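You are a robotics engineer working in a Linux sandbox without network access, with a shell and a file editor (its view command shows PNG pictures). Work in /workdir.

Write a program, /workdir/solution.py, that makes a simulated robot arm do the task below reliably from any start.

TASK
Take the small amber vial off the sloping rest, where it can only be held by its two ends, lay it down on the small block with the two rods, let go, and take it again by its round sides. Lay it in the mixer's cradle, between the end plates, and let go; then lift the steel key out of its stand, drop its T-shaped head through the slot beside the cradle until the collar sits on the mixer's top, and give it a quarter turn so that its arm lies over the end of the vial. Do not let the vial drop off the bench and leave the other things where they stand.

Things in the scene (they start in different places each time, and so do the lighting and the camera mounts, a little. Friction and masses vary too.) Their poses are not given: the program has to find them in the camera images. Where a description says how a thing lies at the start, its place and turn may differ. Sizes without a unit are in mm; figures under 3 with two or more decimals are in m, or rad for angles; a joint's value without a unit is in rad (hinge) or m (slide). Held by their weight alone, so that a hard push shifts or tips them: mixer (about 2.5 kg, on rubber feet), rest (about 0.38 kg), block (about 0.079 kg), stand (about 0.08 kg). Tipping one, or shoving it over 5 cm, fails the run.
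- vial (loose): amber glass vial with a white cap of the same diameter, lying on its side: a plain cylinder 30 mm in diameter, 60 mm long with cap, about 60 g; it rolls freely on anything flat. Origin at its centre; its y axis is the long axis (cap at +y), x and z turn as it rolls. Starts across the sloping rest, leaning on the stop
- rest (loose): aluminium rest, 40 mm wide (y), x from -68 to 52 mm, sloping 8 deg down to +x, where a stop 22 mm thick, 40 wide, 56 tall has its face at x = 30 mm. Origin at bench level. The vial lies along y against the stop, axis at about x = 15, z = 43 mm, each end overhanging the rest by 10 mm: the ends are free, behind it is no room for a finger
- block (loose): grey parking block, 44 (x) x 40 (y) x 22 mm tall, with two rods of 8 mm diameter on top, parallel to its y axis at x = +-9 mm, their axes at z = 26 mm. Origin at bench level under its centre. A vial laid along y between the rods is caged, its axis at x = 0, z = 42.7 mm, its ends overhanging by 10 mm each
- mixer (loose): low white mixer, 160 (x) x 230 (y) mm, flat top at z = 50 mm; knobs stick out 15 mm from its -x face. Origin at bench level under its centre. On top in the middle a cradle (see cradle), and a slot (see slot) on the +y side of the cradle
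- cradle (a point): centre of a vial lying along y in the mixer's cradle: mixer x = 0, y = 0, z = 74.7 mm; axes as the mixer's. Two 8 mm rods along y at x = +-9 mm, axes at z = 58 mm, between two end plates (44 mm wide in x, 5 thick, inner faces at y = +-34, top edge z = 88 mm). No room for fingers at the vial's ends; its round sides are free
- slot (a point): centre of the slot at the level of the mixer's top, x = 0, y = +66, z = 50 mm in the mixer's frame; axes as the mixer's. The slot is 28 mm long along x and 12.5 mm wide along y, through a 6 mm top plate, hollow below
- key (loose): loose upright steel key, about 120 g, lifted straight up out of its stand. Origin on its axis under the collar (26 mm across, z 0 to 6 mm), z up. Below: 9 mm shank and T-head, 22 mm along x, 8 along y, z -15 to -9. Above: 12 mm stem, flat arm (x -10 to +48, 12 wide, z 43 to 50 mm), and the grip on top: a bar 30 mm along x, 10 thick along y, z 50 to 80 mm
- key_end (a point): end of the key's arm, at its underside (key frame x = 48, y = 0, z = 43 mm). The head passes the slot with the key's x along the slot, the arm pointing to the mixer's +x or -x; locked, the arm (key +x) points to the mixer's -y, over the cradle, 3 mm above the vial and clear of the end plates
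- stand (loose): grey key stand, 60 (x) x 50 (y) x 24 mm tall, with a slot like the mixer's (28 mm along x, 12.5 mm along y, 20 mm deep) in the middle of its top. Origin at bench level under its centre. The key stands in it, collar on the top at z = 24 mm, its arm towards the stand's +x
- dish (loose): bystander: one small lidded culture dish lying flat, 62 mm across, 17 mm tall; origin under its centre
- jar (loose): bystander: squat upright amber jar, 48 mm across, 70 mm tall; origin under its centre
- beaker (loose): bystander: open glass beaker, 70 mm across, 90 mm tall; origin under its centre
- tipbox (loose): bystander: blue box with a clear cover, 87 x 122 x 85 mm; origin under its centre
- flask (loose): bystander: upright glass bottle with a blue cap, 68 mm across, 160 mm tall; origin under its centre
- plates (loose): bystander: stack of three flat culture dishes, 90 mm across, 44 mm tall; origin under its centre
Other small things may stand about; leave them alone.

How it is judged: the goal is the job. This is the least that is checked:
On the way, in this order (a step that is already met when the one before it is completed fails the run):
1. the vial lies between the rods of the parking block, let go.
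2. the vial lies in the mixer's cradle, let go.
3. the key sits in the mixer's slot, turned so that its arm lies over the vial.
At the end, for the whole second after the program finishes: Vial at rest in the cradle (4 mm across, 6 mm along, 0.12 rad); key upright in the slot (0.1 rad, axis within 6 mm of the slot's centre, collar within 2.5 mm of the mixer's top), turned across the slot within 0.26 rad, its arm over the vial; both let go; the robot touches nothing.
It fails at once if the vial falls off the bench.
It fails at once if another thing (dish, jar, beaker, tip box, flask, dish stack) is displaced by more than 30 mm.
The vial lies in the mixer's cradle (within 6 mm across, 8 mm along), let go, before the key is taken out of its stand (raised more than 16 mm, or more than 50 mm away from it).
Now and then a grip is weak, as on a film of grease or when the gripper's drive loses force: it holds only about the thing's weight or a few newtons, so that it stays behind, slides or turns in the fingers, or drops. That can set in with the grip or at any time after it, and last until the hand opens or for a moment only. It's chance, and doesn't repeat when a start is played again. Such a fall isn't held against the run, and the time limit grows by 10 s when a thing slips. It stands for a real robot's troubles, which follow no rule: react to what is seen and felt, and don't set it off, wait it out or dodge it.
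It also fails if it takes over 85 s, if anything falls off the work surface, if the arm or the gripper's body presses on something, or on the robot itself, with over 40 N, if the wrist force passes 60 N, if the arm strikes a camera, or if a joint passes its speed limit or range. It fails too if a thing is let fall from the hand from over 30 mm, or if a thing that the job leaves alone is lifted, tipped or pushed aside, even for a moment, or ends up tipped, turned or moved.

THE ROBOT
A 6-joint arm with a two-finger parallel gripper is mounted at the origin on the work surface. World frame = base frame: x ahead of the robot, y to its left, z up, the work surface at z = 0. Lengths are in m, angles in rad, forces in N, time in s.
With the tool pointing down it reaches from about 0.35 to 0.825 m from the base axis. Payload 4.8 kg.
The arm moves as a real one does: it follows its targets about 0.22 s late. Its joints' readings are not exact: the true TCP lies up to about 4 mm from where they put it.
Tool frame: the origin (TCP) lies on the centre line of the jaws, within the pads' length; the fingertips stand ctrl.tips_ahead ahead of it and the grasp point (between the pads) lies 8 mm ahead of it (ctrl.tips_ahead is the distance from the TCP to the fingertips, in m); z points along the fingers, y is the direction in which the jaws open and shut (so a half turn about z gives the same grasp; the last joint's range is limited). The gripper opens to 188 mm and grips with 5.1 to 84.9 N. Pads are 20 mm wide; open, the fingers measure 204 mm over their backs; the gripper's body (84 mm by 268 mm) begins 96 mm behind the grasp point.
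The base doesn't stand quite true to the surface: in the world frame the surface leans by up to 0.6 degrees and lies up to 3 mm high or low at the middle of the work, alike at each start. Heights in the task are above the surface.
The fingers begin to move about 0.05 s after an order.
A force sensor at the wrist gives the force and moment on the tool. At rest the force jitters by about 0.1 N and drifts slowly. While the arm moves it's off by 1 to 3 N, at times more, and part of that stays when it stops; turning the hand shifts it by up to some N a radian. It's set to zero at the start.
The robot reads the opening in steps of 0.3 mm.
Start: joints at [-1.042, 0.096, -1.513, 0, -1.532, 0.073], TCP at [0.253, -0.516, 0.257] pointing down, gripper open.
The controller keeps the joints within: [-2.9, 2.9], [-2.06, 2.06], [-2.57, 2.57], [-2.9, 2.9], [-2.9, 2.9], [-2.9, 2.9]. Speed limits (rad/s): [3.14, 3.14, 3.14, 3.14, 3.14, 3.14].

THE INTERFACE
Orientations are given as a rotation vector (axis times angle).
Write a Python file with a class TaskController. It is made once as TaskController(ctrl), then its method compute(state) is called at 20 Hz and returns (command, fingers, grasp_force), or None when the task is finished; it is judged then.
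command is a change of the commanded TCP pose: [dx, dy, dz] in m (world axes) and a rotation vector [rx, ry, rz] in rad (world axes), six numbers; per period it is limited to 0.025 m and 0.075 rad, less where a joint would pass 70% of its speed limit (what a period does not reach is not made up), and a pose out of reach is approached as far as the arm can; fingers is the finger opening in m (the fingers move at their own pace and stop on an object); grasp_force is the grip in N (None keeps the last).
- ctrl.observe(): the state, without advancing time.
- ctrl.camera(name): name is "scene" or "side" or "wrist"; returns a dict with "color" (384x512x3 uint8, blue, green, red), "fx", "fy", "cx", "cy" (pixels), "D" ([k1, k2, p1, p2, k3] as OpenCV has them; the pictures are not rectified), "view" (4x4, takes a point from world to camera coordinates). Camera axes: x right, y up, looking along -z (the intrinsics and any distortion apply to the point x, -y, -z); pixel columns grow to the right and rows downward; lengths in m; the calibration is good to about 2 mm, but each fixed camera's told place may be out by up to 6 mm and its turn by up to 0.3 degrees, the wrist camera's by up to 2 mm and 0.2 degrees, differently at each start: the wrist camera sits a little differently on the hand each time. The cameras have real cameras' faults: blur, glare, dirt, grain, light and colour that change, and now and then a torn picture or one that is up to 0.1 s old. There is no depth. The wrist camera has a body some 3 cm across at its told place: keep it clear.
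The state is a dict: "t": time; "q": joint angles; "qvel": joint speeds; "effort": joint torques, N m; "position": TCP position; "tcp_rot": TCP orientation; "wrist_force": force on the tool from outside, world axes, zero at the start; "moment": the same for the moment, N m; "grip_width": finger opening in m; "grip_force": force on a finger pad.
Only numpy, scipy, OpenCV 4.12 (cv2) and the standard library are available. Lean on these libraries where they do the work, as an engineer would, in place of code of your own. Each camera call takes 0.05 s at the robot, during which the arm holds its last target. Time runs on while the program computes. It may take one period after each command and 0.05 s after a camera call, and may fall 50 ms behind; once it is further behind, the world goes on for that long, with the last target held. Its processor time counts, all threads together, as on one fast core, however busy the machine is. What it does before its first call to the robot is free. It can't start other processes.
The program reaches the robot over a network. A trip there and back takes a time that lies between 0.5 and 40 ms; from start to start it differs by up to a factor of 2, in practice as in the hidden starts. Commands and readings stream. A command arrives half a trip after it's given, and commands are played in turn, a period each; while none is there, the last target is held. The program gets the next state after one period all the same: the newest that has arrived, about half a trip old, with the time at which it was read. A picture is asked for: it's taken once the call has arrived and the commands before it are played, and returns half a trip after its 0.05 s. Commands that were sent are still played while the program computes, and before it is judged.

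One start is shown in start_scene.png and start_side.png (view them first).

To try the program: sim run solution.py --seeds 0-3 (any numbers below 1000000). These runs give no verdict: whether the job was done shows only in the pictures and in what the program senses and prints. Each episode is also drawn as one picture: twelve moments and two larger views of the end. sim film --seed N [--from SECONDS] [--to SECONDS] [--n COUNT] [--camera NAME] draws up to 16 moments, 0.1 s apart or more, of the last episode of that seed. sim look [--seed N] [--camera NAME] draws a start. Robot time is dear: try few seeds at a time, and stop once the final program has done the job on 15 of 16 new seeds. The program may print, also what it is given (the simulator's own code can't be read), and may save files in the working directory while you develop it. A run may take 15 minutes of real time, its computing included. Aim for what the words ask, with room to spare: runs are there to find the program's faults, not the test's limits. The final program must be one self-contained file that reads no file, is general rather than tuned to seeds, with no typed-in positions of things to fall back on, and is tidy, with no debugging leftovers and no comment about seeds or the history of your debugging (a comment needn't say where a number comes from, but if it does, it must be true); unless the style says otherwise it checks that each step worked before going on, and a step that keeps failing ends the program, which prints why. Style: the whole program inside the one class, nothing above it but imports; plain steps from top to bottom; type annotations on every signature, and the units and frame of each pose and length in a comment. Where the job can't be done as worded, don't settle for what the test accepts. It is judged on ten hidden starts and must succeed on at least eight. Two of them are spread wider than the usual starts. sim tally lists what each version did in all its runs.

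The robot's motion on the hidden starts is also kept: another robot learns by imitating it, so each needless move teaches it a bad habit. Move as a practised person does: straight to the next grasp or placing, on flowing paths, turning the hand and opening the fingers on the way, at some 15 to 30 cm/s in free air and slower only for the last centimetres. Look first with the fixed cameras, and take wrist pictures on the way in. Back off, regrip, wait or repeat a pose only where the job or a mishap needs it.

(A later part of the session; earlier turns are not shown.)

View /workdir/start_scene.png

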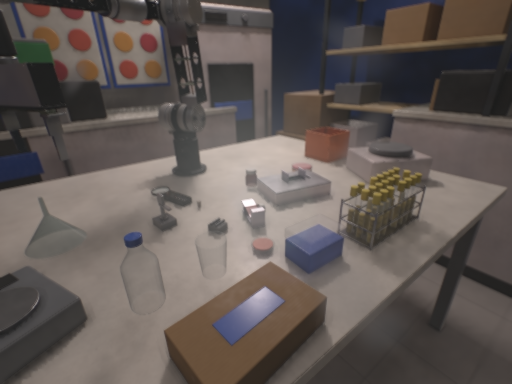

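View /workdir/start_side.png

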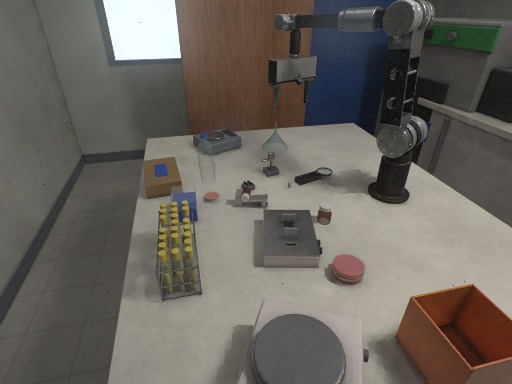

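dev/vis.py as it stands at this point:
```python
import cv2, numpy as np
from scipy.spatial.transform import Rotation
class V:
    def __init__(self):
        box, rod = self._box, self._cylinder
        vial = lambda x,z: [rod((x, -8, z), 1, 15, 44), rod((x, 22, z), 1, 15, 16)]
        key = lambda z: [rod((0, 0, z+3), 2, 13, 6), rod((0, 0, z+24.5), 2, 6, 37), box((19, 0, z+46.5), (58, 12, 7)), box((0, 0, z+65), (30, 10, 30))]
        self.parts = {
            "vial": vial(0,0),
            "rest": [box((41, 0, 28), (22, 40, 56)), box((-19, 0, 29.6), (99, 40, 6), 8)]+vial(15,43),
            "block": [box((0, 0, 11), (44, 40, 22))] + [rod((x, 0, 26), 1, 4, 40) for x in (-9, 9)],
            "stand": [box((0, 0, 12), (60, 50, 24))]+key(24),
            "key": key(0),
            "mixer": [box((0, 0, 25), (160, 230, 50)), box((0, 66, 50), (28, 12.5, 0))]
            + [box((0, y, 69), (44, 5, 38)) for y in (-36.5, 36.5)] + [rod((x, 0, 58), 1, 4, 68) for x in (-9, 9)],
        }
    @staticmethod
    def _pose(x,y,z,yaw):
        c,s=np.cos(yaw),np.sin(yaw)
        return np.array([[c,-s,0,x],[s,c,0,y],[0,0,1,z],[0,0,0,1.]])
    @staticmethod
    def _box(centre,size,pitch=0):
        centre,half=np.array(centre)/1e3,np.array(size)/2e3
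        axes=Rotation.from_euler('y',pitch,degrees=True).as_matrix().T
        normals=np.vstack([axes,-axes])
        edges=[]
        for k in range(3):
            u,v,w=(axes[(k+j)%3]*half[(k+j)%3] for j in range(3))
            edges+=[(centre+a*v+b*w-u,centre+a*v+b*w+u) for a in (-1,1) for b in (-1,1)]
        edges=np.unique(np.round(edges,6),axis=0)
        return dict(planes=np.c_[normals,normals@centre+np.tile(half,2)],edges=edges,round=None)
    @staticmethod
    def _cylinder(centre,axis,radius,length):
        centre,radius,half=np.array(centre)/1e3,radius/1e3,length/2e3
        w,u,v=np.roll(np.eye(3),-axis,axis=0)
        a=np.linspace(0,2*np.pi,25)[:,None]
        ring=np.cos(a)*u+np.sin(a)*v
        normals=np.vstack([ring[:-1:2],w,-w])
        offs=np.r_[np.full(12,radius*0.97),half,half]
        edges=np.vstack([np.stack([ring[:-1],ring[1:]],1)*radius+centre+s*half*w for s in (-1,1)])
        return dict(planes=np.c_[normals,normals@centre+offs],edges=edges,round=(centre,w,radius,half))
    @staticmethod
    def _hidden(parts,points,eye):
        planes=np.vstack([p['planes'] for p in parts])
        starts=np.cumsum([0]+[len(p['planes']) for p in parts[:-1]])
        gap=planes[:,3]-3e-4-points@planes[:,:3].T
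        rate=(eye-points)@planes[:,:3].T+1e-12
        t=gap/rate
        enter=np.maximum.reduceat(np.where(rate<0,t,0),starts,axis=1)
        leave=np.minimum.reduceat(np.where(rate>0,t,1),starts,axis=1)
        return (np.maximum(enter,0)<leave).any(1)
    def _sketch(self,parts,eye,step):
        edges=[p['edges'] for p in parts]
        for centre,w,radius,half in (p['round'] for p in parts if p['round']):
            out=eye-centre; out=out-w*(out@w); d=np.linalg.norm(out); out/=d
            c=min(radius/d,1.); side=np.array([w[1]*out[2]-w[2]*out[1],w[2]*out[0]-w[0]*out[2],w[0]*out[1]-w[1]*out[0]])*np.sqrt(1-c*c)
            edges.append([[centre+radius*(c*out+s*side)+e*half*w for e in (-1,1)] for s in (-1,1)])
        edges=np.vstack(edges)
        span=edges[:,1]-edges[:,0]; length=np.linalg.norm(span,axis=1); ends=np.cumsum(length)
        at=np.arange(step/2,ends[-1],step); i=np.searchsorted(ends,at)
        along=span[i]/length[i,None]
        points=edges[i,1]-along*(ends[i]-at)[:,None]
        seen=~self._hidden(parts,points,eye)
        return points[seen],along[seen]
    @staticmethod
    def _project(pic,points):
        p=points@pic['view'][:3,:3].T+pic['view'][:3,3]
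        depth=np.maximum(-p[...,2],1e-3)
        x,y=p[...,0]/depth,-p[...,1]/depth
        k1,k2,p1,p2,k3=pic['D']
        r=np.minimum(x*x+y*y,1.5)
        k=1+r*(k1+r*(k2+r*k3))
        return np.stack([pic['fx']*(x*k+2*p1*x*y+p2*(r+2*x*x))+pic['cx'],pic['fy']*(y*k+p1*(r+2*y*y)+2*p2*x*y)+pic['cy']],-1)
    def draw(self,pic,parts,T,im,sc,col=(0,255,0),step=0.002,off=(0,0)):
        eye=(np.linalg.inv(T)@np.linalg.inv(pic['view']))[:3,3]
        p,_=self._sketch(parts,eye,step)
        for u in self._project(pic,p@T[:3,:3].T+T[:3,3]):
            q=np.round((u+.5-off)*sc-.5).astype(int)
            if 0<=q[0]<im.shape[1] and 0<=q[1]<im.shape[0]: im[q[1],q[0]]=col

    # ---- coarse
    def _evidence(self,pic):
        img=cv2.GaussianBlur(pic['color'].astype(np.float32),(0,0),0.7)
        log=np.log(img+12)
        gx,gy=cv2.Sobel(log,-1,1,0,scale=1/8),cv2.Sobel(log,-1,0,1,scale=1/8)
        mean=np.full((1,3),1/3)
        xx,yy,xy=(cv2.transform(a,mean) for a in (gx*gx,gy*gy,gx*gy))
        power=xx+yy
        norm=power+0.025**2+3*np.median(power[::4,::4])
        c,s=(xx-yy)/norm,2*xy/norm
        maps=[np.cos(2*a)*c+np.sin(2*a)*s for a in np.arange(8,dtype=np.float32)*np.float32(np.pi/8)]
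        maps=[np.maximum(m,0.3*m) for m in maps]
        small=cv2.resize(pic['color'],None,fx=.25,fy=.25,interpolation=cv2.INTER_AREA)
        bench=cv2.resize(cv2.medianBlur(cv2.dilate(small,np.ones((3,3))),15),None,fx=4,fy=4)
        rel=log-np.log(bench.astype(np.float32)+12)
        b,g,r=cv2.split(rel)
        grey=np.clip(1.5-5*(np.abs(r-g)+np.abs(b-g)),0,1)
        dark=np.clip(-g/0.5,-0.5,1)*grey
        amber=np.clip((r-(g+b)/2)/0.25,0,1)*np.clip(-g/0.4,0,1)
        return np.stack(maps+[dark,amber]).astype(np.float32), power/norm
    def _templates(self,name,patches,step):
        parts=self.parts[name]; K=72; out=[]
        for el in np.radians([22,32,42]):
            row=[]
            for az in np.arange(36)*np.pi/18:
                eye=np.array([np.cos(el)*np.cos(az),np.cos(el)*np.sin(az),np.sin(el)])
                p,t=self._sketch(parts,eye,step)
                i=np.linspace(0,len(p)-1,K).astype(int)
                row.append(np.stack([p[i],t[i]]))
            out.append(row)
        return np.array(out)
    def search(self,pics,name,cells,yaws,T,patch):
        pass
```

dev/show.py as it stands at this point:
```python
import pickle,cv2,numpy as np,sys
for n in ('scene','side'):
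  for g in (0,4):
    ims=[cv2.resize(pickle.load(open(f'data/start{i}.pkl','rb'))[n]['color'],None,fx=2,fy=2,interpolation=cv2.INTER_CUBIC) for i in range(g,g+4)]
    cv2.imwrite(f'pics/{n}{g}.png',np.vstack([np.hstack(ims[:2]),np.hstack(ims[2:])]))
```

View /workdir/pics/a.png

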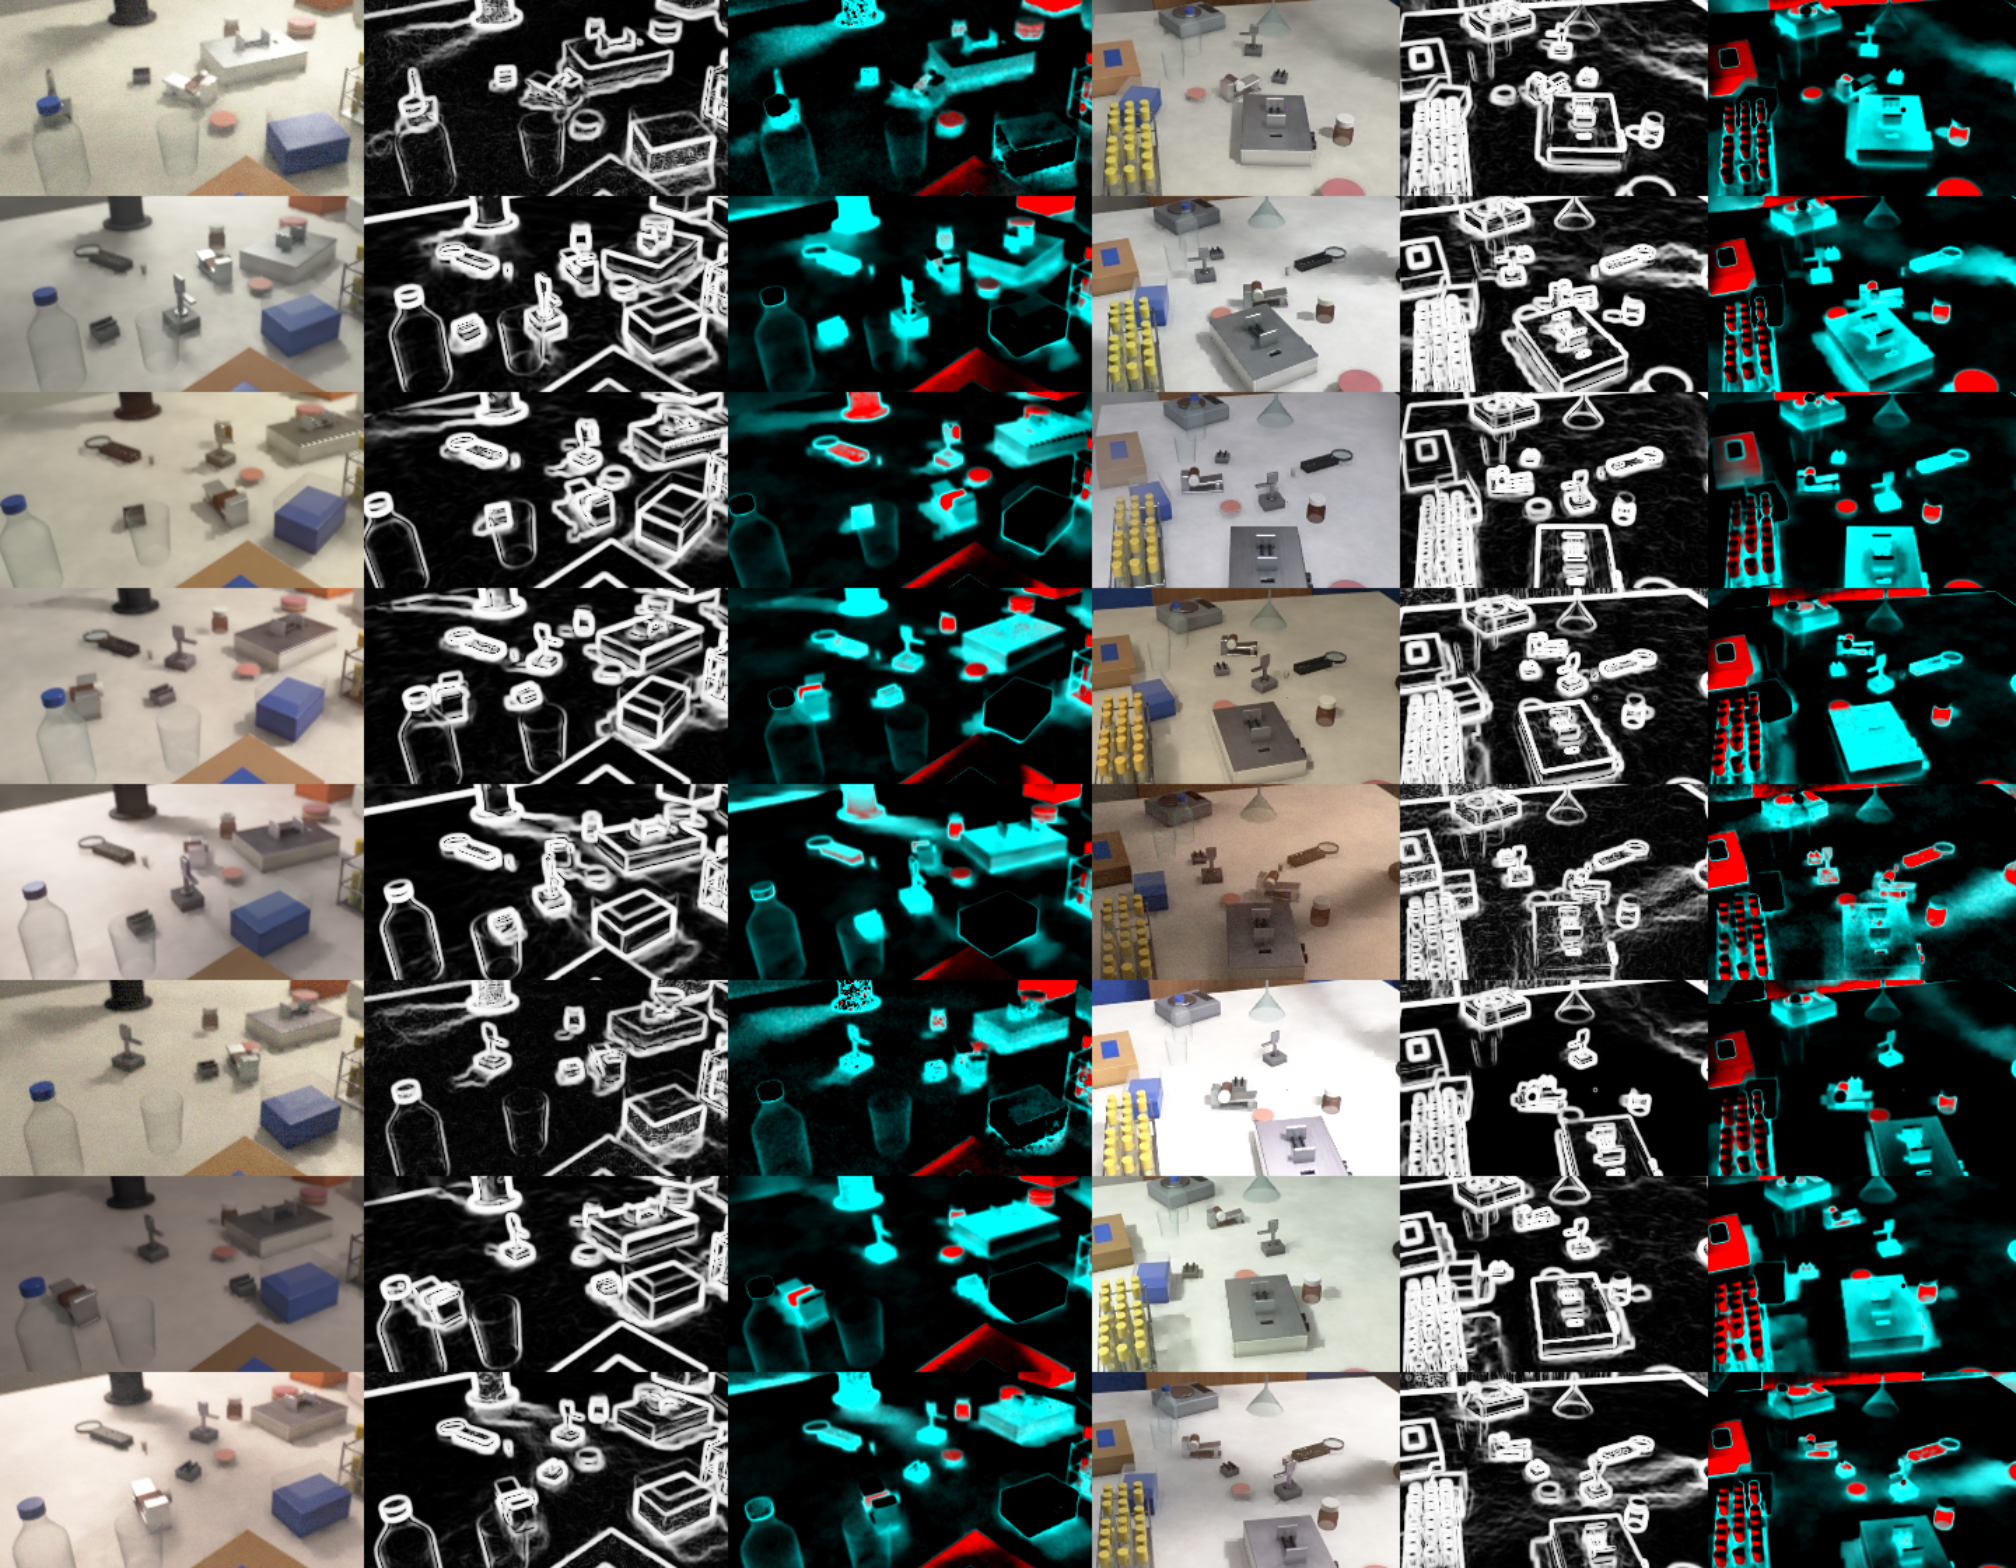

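```bash
cd /workdir; python3 - <<'E'
s=open('dev/vis.py').read()
s=s[:s.index('    # ---- coarse')]+'''    # ---- coarse
    def _evidence(self,pic):
        log=np.log(cv2.GaussianBlur(pic['color'].astype(np.float32),(0,0),0.7)+12)
        gx,gy=cv2.Sobel(log,-1,1,0,scale=1/8),cv2.Sobel(log,-1,0,1,scale=1/8)
        mean=np.full((1,3),1/3)
        xx,yy,xy=(cv2.transform(a,mean) for a in (gx*gx,gy*gy,gx*gy))
        power=xx+yy
        norm=power+0.6*cv2.GaussianBlur(power,(0,0),2)+0.02**2+3*np.median(power[::4,::4])
        c,s=(xx-yy)/norm,2*xy/norm
        maps=[np.cos(2*a)*c+np.sin(2*a)*s for a in np.arange(8,dtype=np.float32)*np.float32(np.pi/8)]
        maps=[cv2.GaussianBlur(np.maximum(m,0.3*m),(0,0),0.7) for m in maps]
        small=cv2.resize(pic['color'],None,fx=.25,fy=.25,interpolation=cv2.INTER_AREA)
        bench=cv2.resize(cv2.medianBlur(cv2.dilate(small,np.ones((3,3))),15),None,fx=4,fy=4)
        b,g,r=cv2.split(log-np.log(bench.astype(np.float32)+12))
        dark=np.clip(-np.maximum(np.maximum(b,r),g)/0.7,0,1)
        red=r-(g+b)/2
        amber=np.clip((red-cv2.blur(red,(15,15)))/0.15,0,1)*np.clip(-g/0.4,0,1)
        return np.stack(maps+[dark,amber]).astype(np.float32)
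    def prep(self):
        ring=lambda r,z,w,n=8:[(r*np.cos(a),r*np.sin(a),z,8,w/n) for a in np.arange(n)*2*np.pi/n]
        self.spots={'block':ring(13,16,.3)+ring(55,15,-.3),
          'stand':ring(18,14,.2)+[(0,0,z,8,.03) for z in (45,60,80,95)]+ring(70,15,-.15)+ring(45,95,-.1),
          'rest':[(15,y,54,9,.04) for y in (-24,-16,-8,0)],
          'vial':[(0,y,5,9,.08) for y in (-24,-16,-8,0)]+[(0,24,5,8,-.1)],
          'mixer':[(x,66,50,8,.03) for x in (-6,6)]+[(x,-66,50,8,-.03) for x in (-6,6)]}
        self.tpl={}
        for name in self.spots:
            out=[]
            for el in np.radians([20,30,40,50]):
                row=[]
                for az in np.arange(36)*np.pi/18:
                    eye=np.array([np.cos(el)*np.cos(az),np.cos(el)*np.sin(az),np.sin(el)])
                    p,t=self._sketch(self.parts[name],eye,0.002)
                    i=np.linspace(0,len(p)-1,48 if name in('block','vial') else 96).astype(int)
                    row.append(np.stack([p[i],p[i]+1e-3*t[i]]))
                out.append(row)
            self.tpl[name]=np.array(out)
    def _match(self,pics,name,places,yaws):
        centre=places.mean(0); total=0
        spots=np.array(self.spots[name])
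        turn=Rotation.from_euler('z',-yaws).as_matrix()
        for pic in pics:
            eye=pic['eye']-centre
            el=int(np.clip(round(np.degrees(np.arctan2(eye[2],np.hypot(*eye[:2])))/10-2),0,3))
            az=np.round((np.arctan2(eye[1],eye[0])-yaws)*18/np.pi).astype(int)%36
            a,b=self._project(pic,self.tpl[name][el,az]@turn[:,None]+centre).swapaxes(0,1)
            d=b-a
            chan=np.round(np.arctan2(d[...,0],-d[...,1])*8/np.pi).astype(int)%8
            a=np.hstack([a,self._project(pic,spots[:,:3]/1e3@turn+centre)])
            chan=np.hstack([chan,np.tile(spots[:,3].astype(int),(len(yaws),1))])
            w=np.r_[np.full(d.shape[1],1/d.shape[1]),spots[:,4]].astype(np.float32)
            mid=self._project(pic,np.vstack([centre,places])+[0,0,0.02])
            _,H,W=pic['maps'].shape
            shift=np.round(mid[1:]-np.round(mid[0])).astype(int)@[1,W]
            idx=np.round(a+np.round(mid[0])-mid[0]).astype(int)@[1,W]+chan*H*W
            total=total+pic['maps'].take(shift[:,None,None]+idx,mode='clip')@w
        return total/len(pics)
    def _search(self,pics,name,places,keep=6):
        yaws=np.arange(0,np.pi if name=='block' else 2*np.pi,np.pi/12)
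        tile=np.floor(places[:,:2]/0.1).astype(int)@[1,100]
        score=np.zeros((len(places),len(yaws)))
        for t in np.unique(tile):
            score[tile==t]=self._match(pics,name,places[tile==t],yaws)
        found=[]
        g=np.mgrid[-3:4,-3:4,0:1].reshape(3,-1).T*0.0025
        for _ in range(keep):
            i,j=np.unravel_index(score.argmax(),score.shape)
            near=np.linalg.norm(places-places[i],axis=1)<0.025
            score[np.ix_(near,np.cos(yaws-yaws[j])>0.8)]=-1
            ys=yaws[j]+np.linspace(-.2,.2,9)
            if name=='mixer': ys=np.r_[ys,ys+np.pi]
            s=self._match(pics,name,places[i]+g,ys)
            a,b=np.unravel_index(s.argmax(),s.shape)
            found.append((s[a,b],*(places[i]+g[a]),(ys[b]+np.pi)%(2*np.pi)-np.pi))
        return np.array(sorted(found,reverse=True))
    def survey(self,pics):
        for p in pics:
            p['eye']=np.linalg.inv(p['view'])[:3,3]; p['maps']=self._evidence(p)
        grid=np.mgrid[0.2:0.85:0.006,-0.6:0.6:0.006,0:1].reshape(3,-1).T
        r=np.hypot(grid[:,0],grid[:,1]); grid=grid[(r>0.3)&(r<0.85)]
        busy=np.ones(len(grid))
        for p in pics:
            e=cv2.blur(p['maps'][:8].max(0),(13,13))
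            u=np.round(self._project(p,grid+[0,0,0.02])).astype(int)
            ok=(u>20).all(1)&(u<[492,364]).all(1)
            busy=np.minimum(busy,np.where(ok,e[u[:,1].clip(0,383),u[:,0].clip(0,511)],0))
        out={}; self.busy=(grid,busy)
        free=np.ones(len(grid),bool)
        for name,half in (('mixer',(.08,.115)),('stand',(.03,.025)),('rest',(.06,.02)),('block',(.022,.02))):
            if name=='mixer': use=(busy>0.03)&(np.round(grid[:,:2]/0.006).sum(1)%2==0)
            else: use=free&(busy>0.12)
            out[name]=f=self._search(pics,name,grid[use])
            T=np.linalg.inv(self._pose(*f[0,1:]))
            free&=(np.abs(grid@T[:2,:3].T+T[:2,3])>np.array(half)+0.025).any(1)
        return out
'''
open('dev/vis.py','w').write(s)
E
cat > dev/co.py <<'E'
import sys;sys.path.insert(0,'dev')
from vis import *
import pickle,time
cv2.setNumThreads(1)
v=V();v.prep();rows=[];res={}
for i in range(24):
    d=pickle.load(open(f'data/start{i}.pkl','rb'));pics=[d['scene'],d['side']]
    t=time.process_time();o=v.survey(pics);t=time.process_time()-t
    res[i]=o;g,b=v.busy
    s=f'{i:2d} {t:.2f} {(b>.12).sum()}'
    for n,f in o.items():
        far=f[np.linalg.norm(f[:,1:3]-f[0,1:3],axis=1)>.035]
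        oth=f[(np.linalg.norm(f[:,1:3]-f[0,1:3],axis=1)<=.035)&(np.cos(f[:,4]-f[0,4])<.8)]
        s+=f' | {n[0]} {f[0,0]:.2f}/{far[0,0] if len(far) else 0:.2f}/{oth[0,0] if len(oth) else 0:.2f} {f[0,1]:.2f},{f[0,2]:5.2f},{f[0,4]:5.2f} b{b[np.linalg.norm(g-f[0,1:4],axis=1).argmin()]:.2f}'
    print(s)
    for p,(x0,y0) in zip(pics,((110,140),(160,140))):
        im=cv2.resize(p['color'][y0:y0+130,x0:x0+(230 if x0==110 else 170)],None,fx=2.5,fy=2.5,interpolation=cv2.INTER_CUBIC)
        for (n,f),c in zip(o.items(),((0,255,0),(0,0,255),(255,0,0),(0,255,255))): v.draw(p,v.parts[n],v._pose(*f[0,1:]),im,2.5,c,.003,(x0,y0))
        rows.append(im)
pickle.dump(res,open('data/coarse.pkl','wb'))
for k in (0,1): cv2.imwrite(f'pics/{"ab"[k]}.png',np.vstack([np.hstack(rows[i:i+4]) for i in range(24*k,24*k+24,4)]))
E
OMP_NUM_THREADS=1 OPENBLAS_NUM_THREADS=1 python3 dev/co.py
```

View /workdir/pics/a.png

```text
 0 0.83 7220 | m 0.34/0.20/0.16 0.50, 0.11,-0.26 b0.25 | s 0.48/0.00/0.48 0.44,-0.37, 2.88 b0.33 | r 0.37/0.29/0.00 0.54,-0.11, 0.37 b0.31 | b 0.56/0.37/0.52 0.40,-0.17, 2.67 b0.32
 1 0.87 8386 | m 0.36/0.21/0.21 0.56, 0.19, 0.21 b0.30 | s 0.47/0.00/0.47 0.63,-0.19, 0.00 b0.32 | r 0.36/0.31/0.00 0.50,-0.01,-0.21 b0.33 | b 0.53/0.51/0.52 0.36, 0.10, 1.10 b0.37
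 2 0.93 8140 | m 0.33/0.24/0.00 0.58, 0.27, 2.93 b0.35 | s 0.47/0.00/0.45 0.49,-0.00, 0.00 b0.33 | r 0.43/0.31/0.34 0.68,-0.12,-0.21 b0.33 | b 0.56/0.55/0.49 0.39, 0.09, 1.00 b0.34
 3 0.84 9030 | m 0.34/0.24/0.00 0.55, 0.17, 0.00 b0.30 | s 0.55/0.00/0.50 0.46,-0.10, 0.46 b0.35 | r 0.42/0.29/0.28 0.49,-0.33,-0.31 b0.20 | b 0.54/0.51/0.52 0.56,-0.21,-0.05 b0.38
 4 0.91 8623 | m 0.34/0.23/0.00 0.54, 0.18,-0.21 b0.31 | s 0.55/0.00/0.54 0.59,-0.14,-0.31 b0.31 | r 0.37/0.30/0.00 0.43,-0.02,-0.67 b0.25 | b 0.51/0.50/0.00 0.32,-0.16, 1.98 b0.34
 5 0.66 5493 | m 0.34/0.21/0.25 0.49, 0.28,-0.10 b0.28 | s 0.53/0.00/0.50 0.40,-0.19, 0.21 b0.33 | r 0.40/0.36/0.00 0.58, 0.01,-0.41 b0.28 | b 0.50/0.47/0.49 0.34, 0.09, 2.57 b0.38
 6 0.86 8621 | m 0.40/0.25/0.00 0.53, 0.16,-0.15 b0.37 | s 0.56/0.00/0.55 0.41,-0.14,-0.10 b0.32 | r 0.47/0.30/0.32 0.51,-0.36, 0.05 b0.36 | b 0.47/0.35/0.46 0.67,-0.08, 1.52 b0.35
 7 0.85 8771 | m 0.36/0.23/0.26 0.51, 0.29,-0.05 b0.24 | s 0.49/0.00/0.46 0.42, 0.02, 0.41 b0.33 | r 0.46/0.31/0.00 0.62,-0.25,-0.21 b0.34 | b 0.57/0.52/0.51 0.55,-0.12, 0.47 b0.32
 8 0.89 9354 | m 0.32/0.23/0.23 0.50, 0.11,-0.21 b0.34 | s 0.50/0.00/0.46 0.61,-0.21, 0.31 b0.34 | r 0.42/0.32/0.00 0.55,-0.37,-0.84 b0.34 | b 0.51/0.46/0.00 0.32,-0.18, 1.83 b0.33
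 9 0.82 8058 | m 0.30/0.21/0.00 0.64, 0.08, 0.11 b0.21 | s 0.45/0.00/0.44 0.53,-0.36, 0.16 b0.32 | r 0.33/0.29/0.00 0.54,-0.12, 0.52 b0.35 | b 0.52/0.49/0.50 0.38, 0.14, 1.00 b0.36
10 0.84 8483 | m 0.40/0.25/0.24 0.59, 0.26,-0.16 b0.33 | s 0.46/0.00/0.41 0.45,-0.02, 0.47 b0.33 | r 0.46/0.30/0.00 0.56,-0.03, 0.89 b0.33 | b 0.54/0.54/0.50 0.58,-0.16, 2.83 b0.34
11 0.87 9363 | m 0.32/0.20/0.21 0.53, 0.22, 0.20 b0.24 | s 0.50/0.00/0.46 0.45,-0.10,-0.21 b0.34 | r 0.32/0.30/0.28 0.60,-0.13, 0.06 b0.37 | b 0.55/0.46/0.54 0.54,-0.32, 2.83 b0.35
12 0.84 9060 | m 0.32/0.21/0.22 0.49, 0.34,-0.16 b0.33 | s 0.45/0.33/0.42 0.59,-0.01,-0.05 b0.32 | r 0.45/0.27/0.00 0.55,-0.14,-0.64 b0.34 | b 0.55/0.52/0.54 0.38, 0.10, 2.57 b0.38
13 0.79 8629 | m 0.34/0.24/0.00 0.55, 0.33, 2.93 b0.32 | s 0.50/0.00/0.45 0.48,-0.15, 0.42 b0.34 | r 0.39/0.31/0.00 0.64,-0.14, 0.10 b0.31 | b 0.54/0.54/0.54 0.41, 0.13, 1.05 b0.37
14 0.75 7385 | m 0.34/0.25/0.00 0.62, 0.16,-0.15 b0.37 | s 0.60/0.00/0.58 0.52,-0.34,-0.06 b0.35 | r 0.46/0.30/0.29 0.41,-0.12,-0.57 b0.24 | b 0.55/0.51/0.51 0.63,-0.22, 0.37 b0.34
15 0.75 7465 | m 0.34/0.20/0.24 0.66, 0.14, 0.16 b0.20 | s 0.46/0.00/0.45 0.54,-0.14,-0.15 b0.34 | r 0.42/0.30/0.00 0.56,-0.22, 0.21 b0.29 | b 0.55/0.52/0.46 0.60,-0.31, 2.67 b0.33
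16 1.06 9538 | m 0.39/0.27/0.00 0.61, 0.21, 3.09 b0.29 | s 0.48/0.00/0.44 0.65,-0.10, 0.37 b0.33 | r 0.41/0.29/0.00 0.53,-0.09, 0.62 b0.36 | b 0.52/0.50/0.48 0.56,-0.20, 0.31 b0.36
17 0.90 9045 | m 0.36/0.23/0.25 0.57, 0.16,-0.21 b0.28 | s 0.52/0.00/0.50 0.63,-0.18, 0.10 b0.36 | r 0.42/0.29/0.00 0.51,-0.08, 0.00 b0.26 | b 0.59/0.50/0.58 0.53,-0.34,-0.05 b0.35
18 0.66 8696 | m 0.32/0.22/0.00 0.53, 0.20, 2.93 b0.33 | s 0.48/0.00/0.48 0.59,-0.16,-0.47 b0.34 | r 0.33/0.28/0.28 0.44,-0.17, 0.10 b0.34 | b 0.51/0.48/0.49 0.54,-0.03, 1.62 b0.30
19 0.65 8130 | m 0.38/0.22/0.24 0.58, 0.26,-0.05 b0.30 | s 0.54/0.38/0.52 0.63,-0.07,-0.42 b0.31 | r 0.44/0.32/0.00 0.50,-0.18, 0.26 b0.35 | b 0.51/0.49/0.49 0.53,-0.11, 0.00 b0.34
20 0.81 10070 | m 0.36/0.24/0.00 0.52, 0.18,-3.14 b0.36 | s 0.52/0.00/0.50 0.43,-0.13, 0.36 b0.36 | r 0.44/0.28/0.32 0.60,-0.24, 0.00 b0.31 | b 0.57/0.53/0.55 0.46,-0.26, 2.78 b0.37
21 0.90 9291 | m 0.40/0.23/0.00 0.58, 0.22, 0.10 b0.28 | s 0.53/0.00/0.50 0.52,-0.23, 0.21 b0.31 | r 0.50/0.31/0.00 0.69,-0.00, 0.47 b0.34 | b 0.59/0.48/0.50 0.45,-0.12, 2.67 b0.39
22 0.90 8834 | m 0.41/0.26/0.29 0.50, 0.25,-0.21 b0.30 | s 0.58/0.00/0.54 0.56,-0.09,-0.11 b0.35 | r 0.49/0.30/0.29 0.47,-0.29,-0.47 b0.29 | b 0.58/0.52/0.57 0.47,-0.15,-0.15 b0.38
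23 0.82 8187 | m 0.37/0.25/0.00 0.55, 0.26, 2.93 b0.32 | s 0.54/0.00/0.50 0.43,-0.02, 0.31 b0.32 | r 0.48/0.32/0.00 0.63,-0.21,-0.57 b0.25 | b 0.50/0.47/0.47 0.61,-0.01, 0.05 b0.34
```

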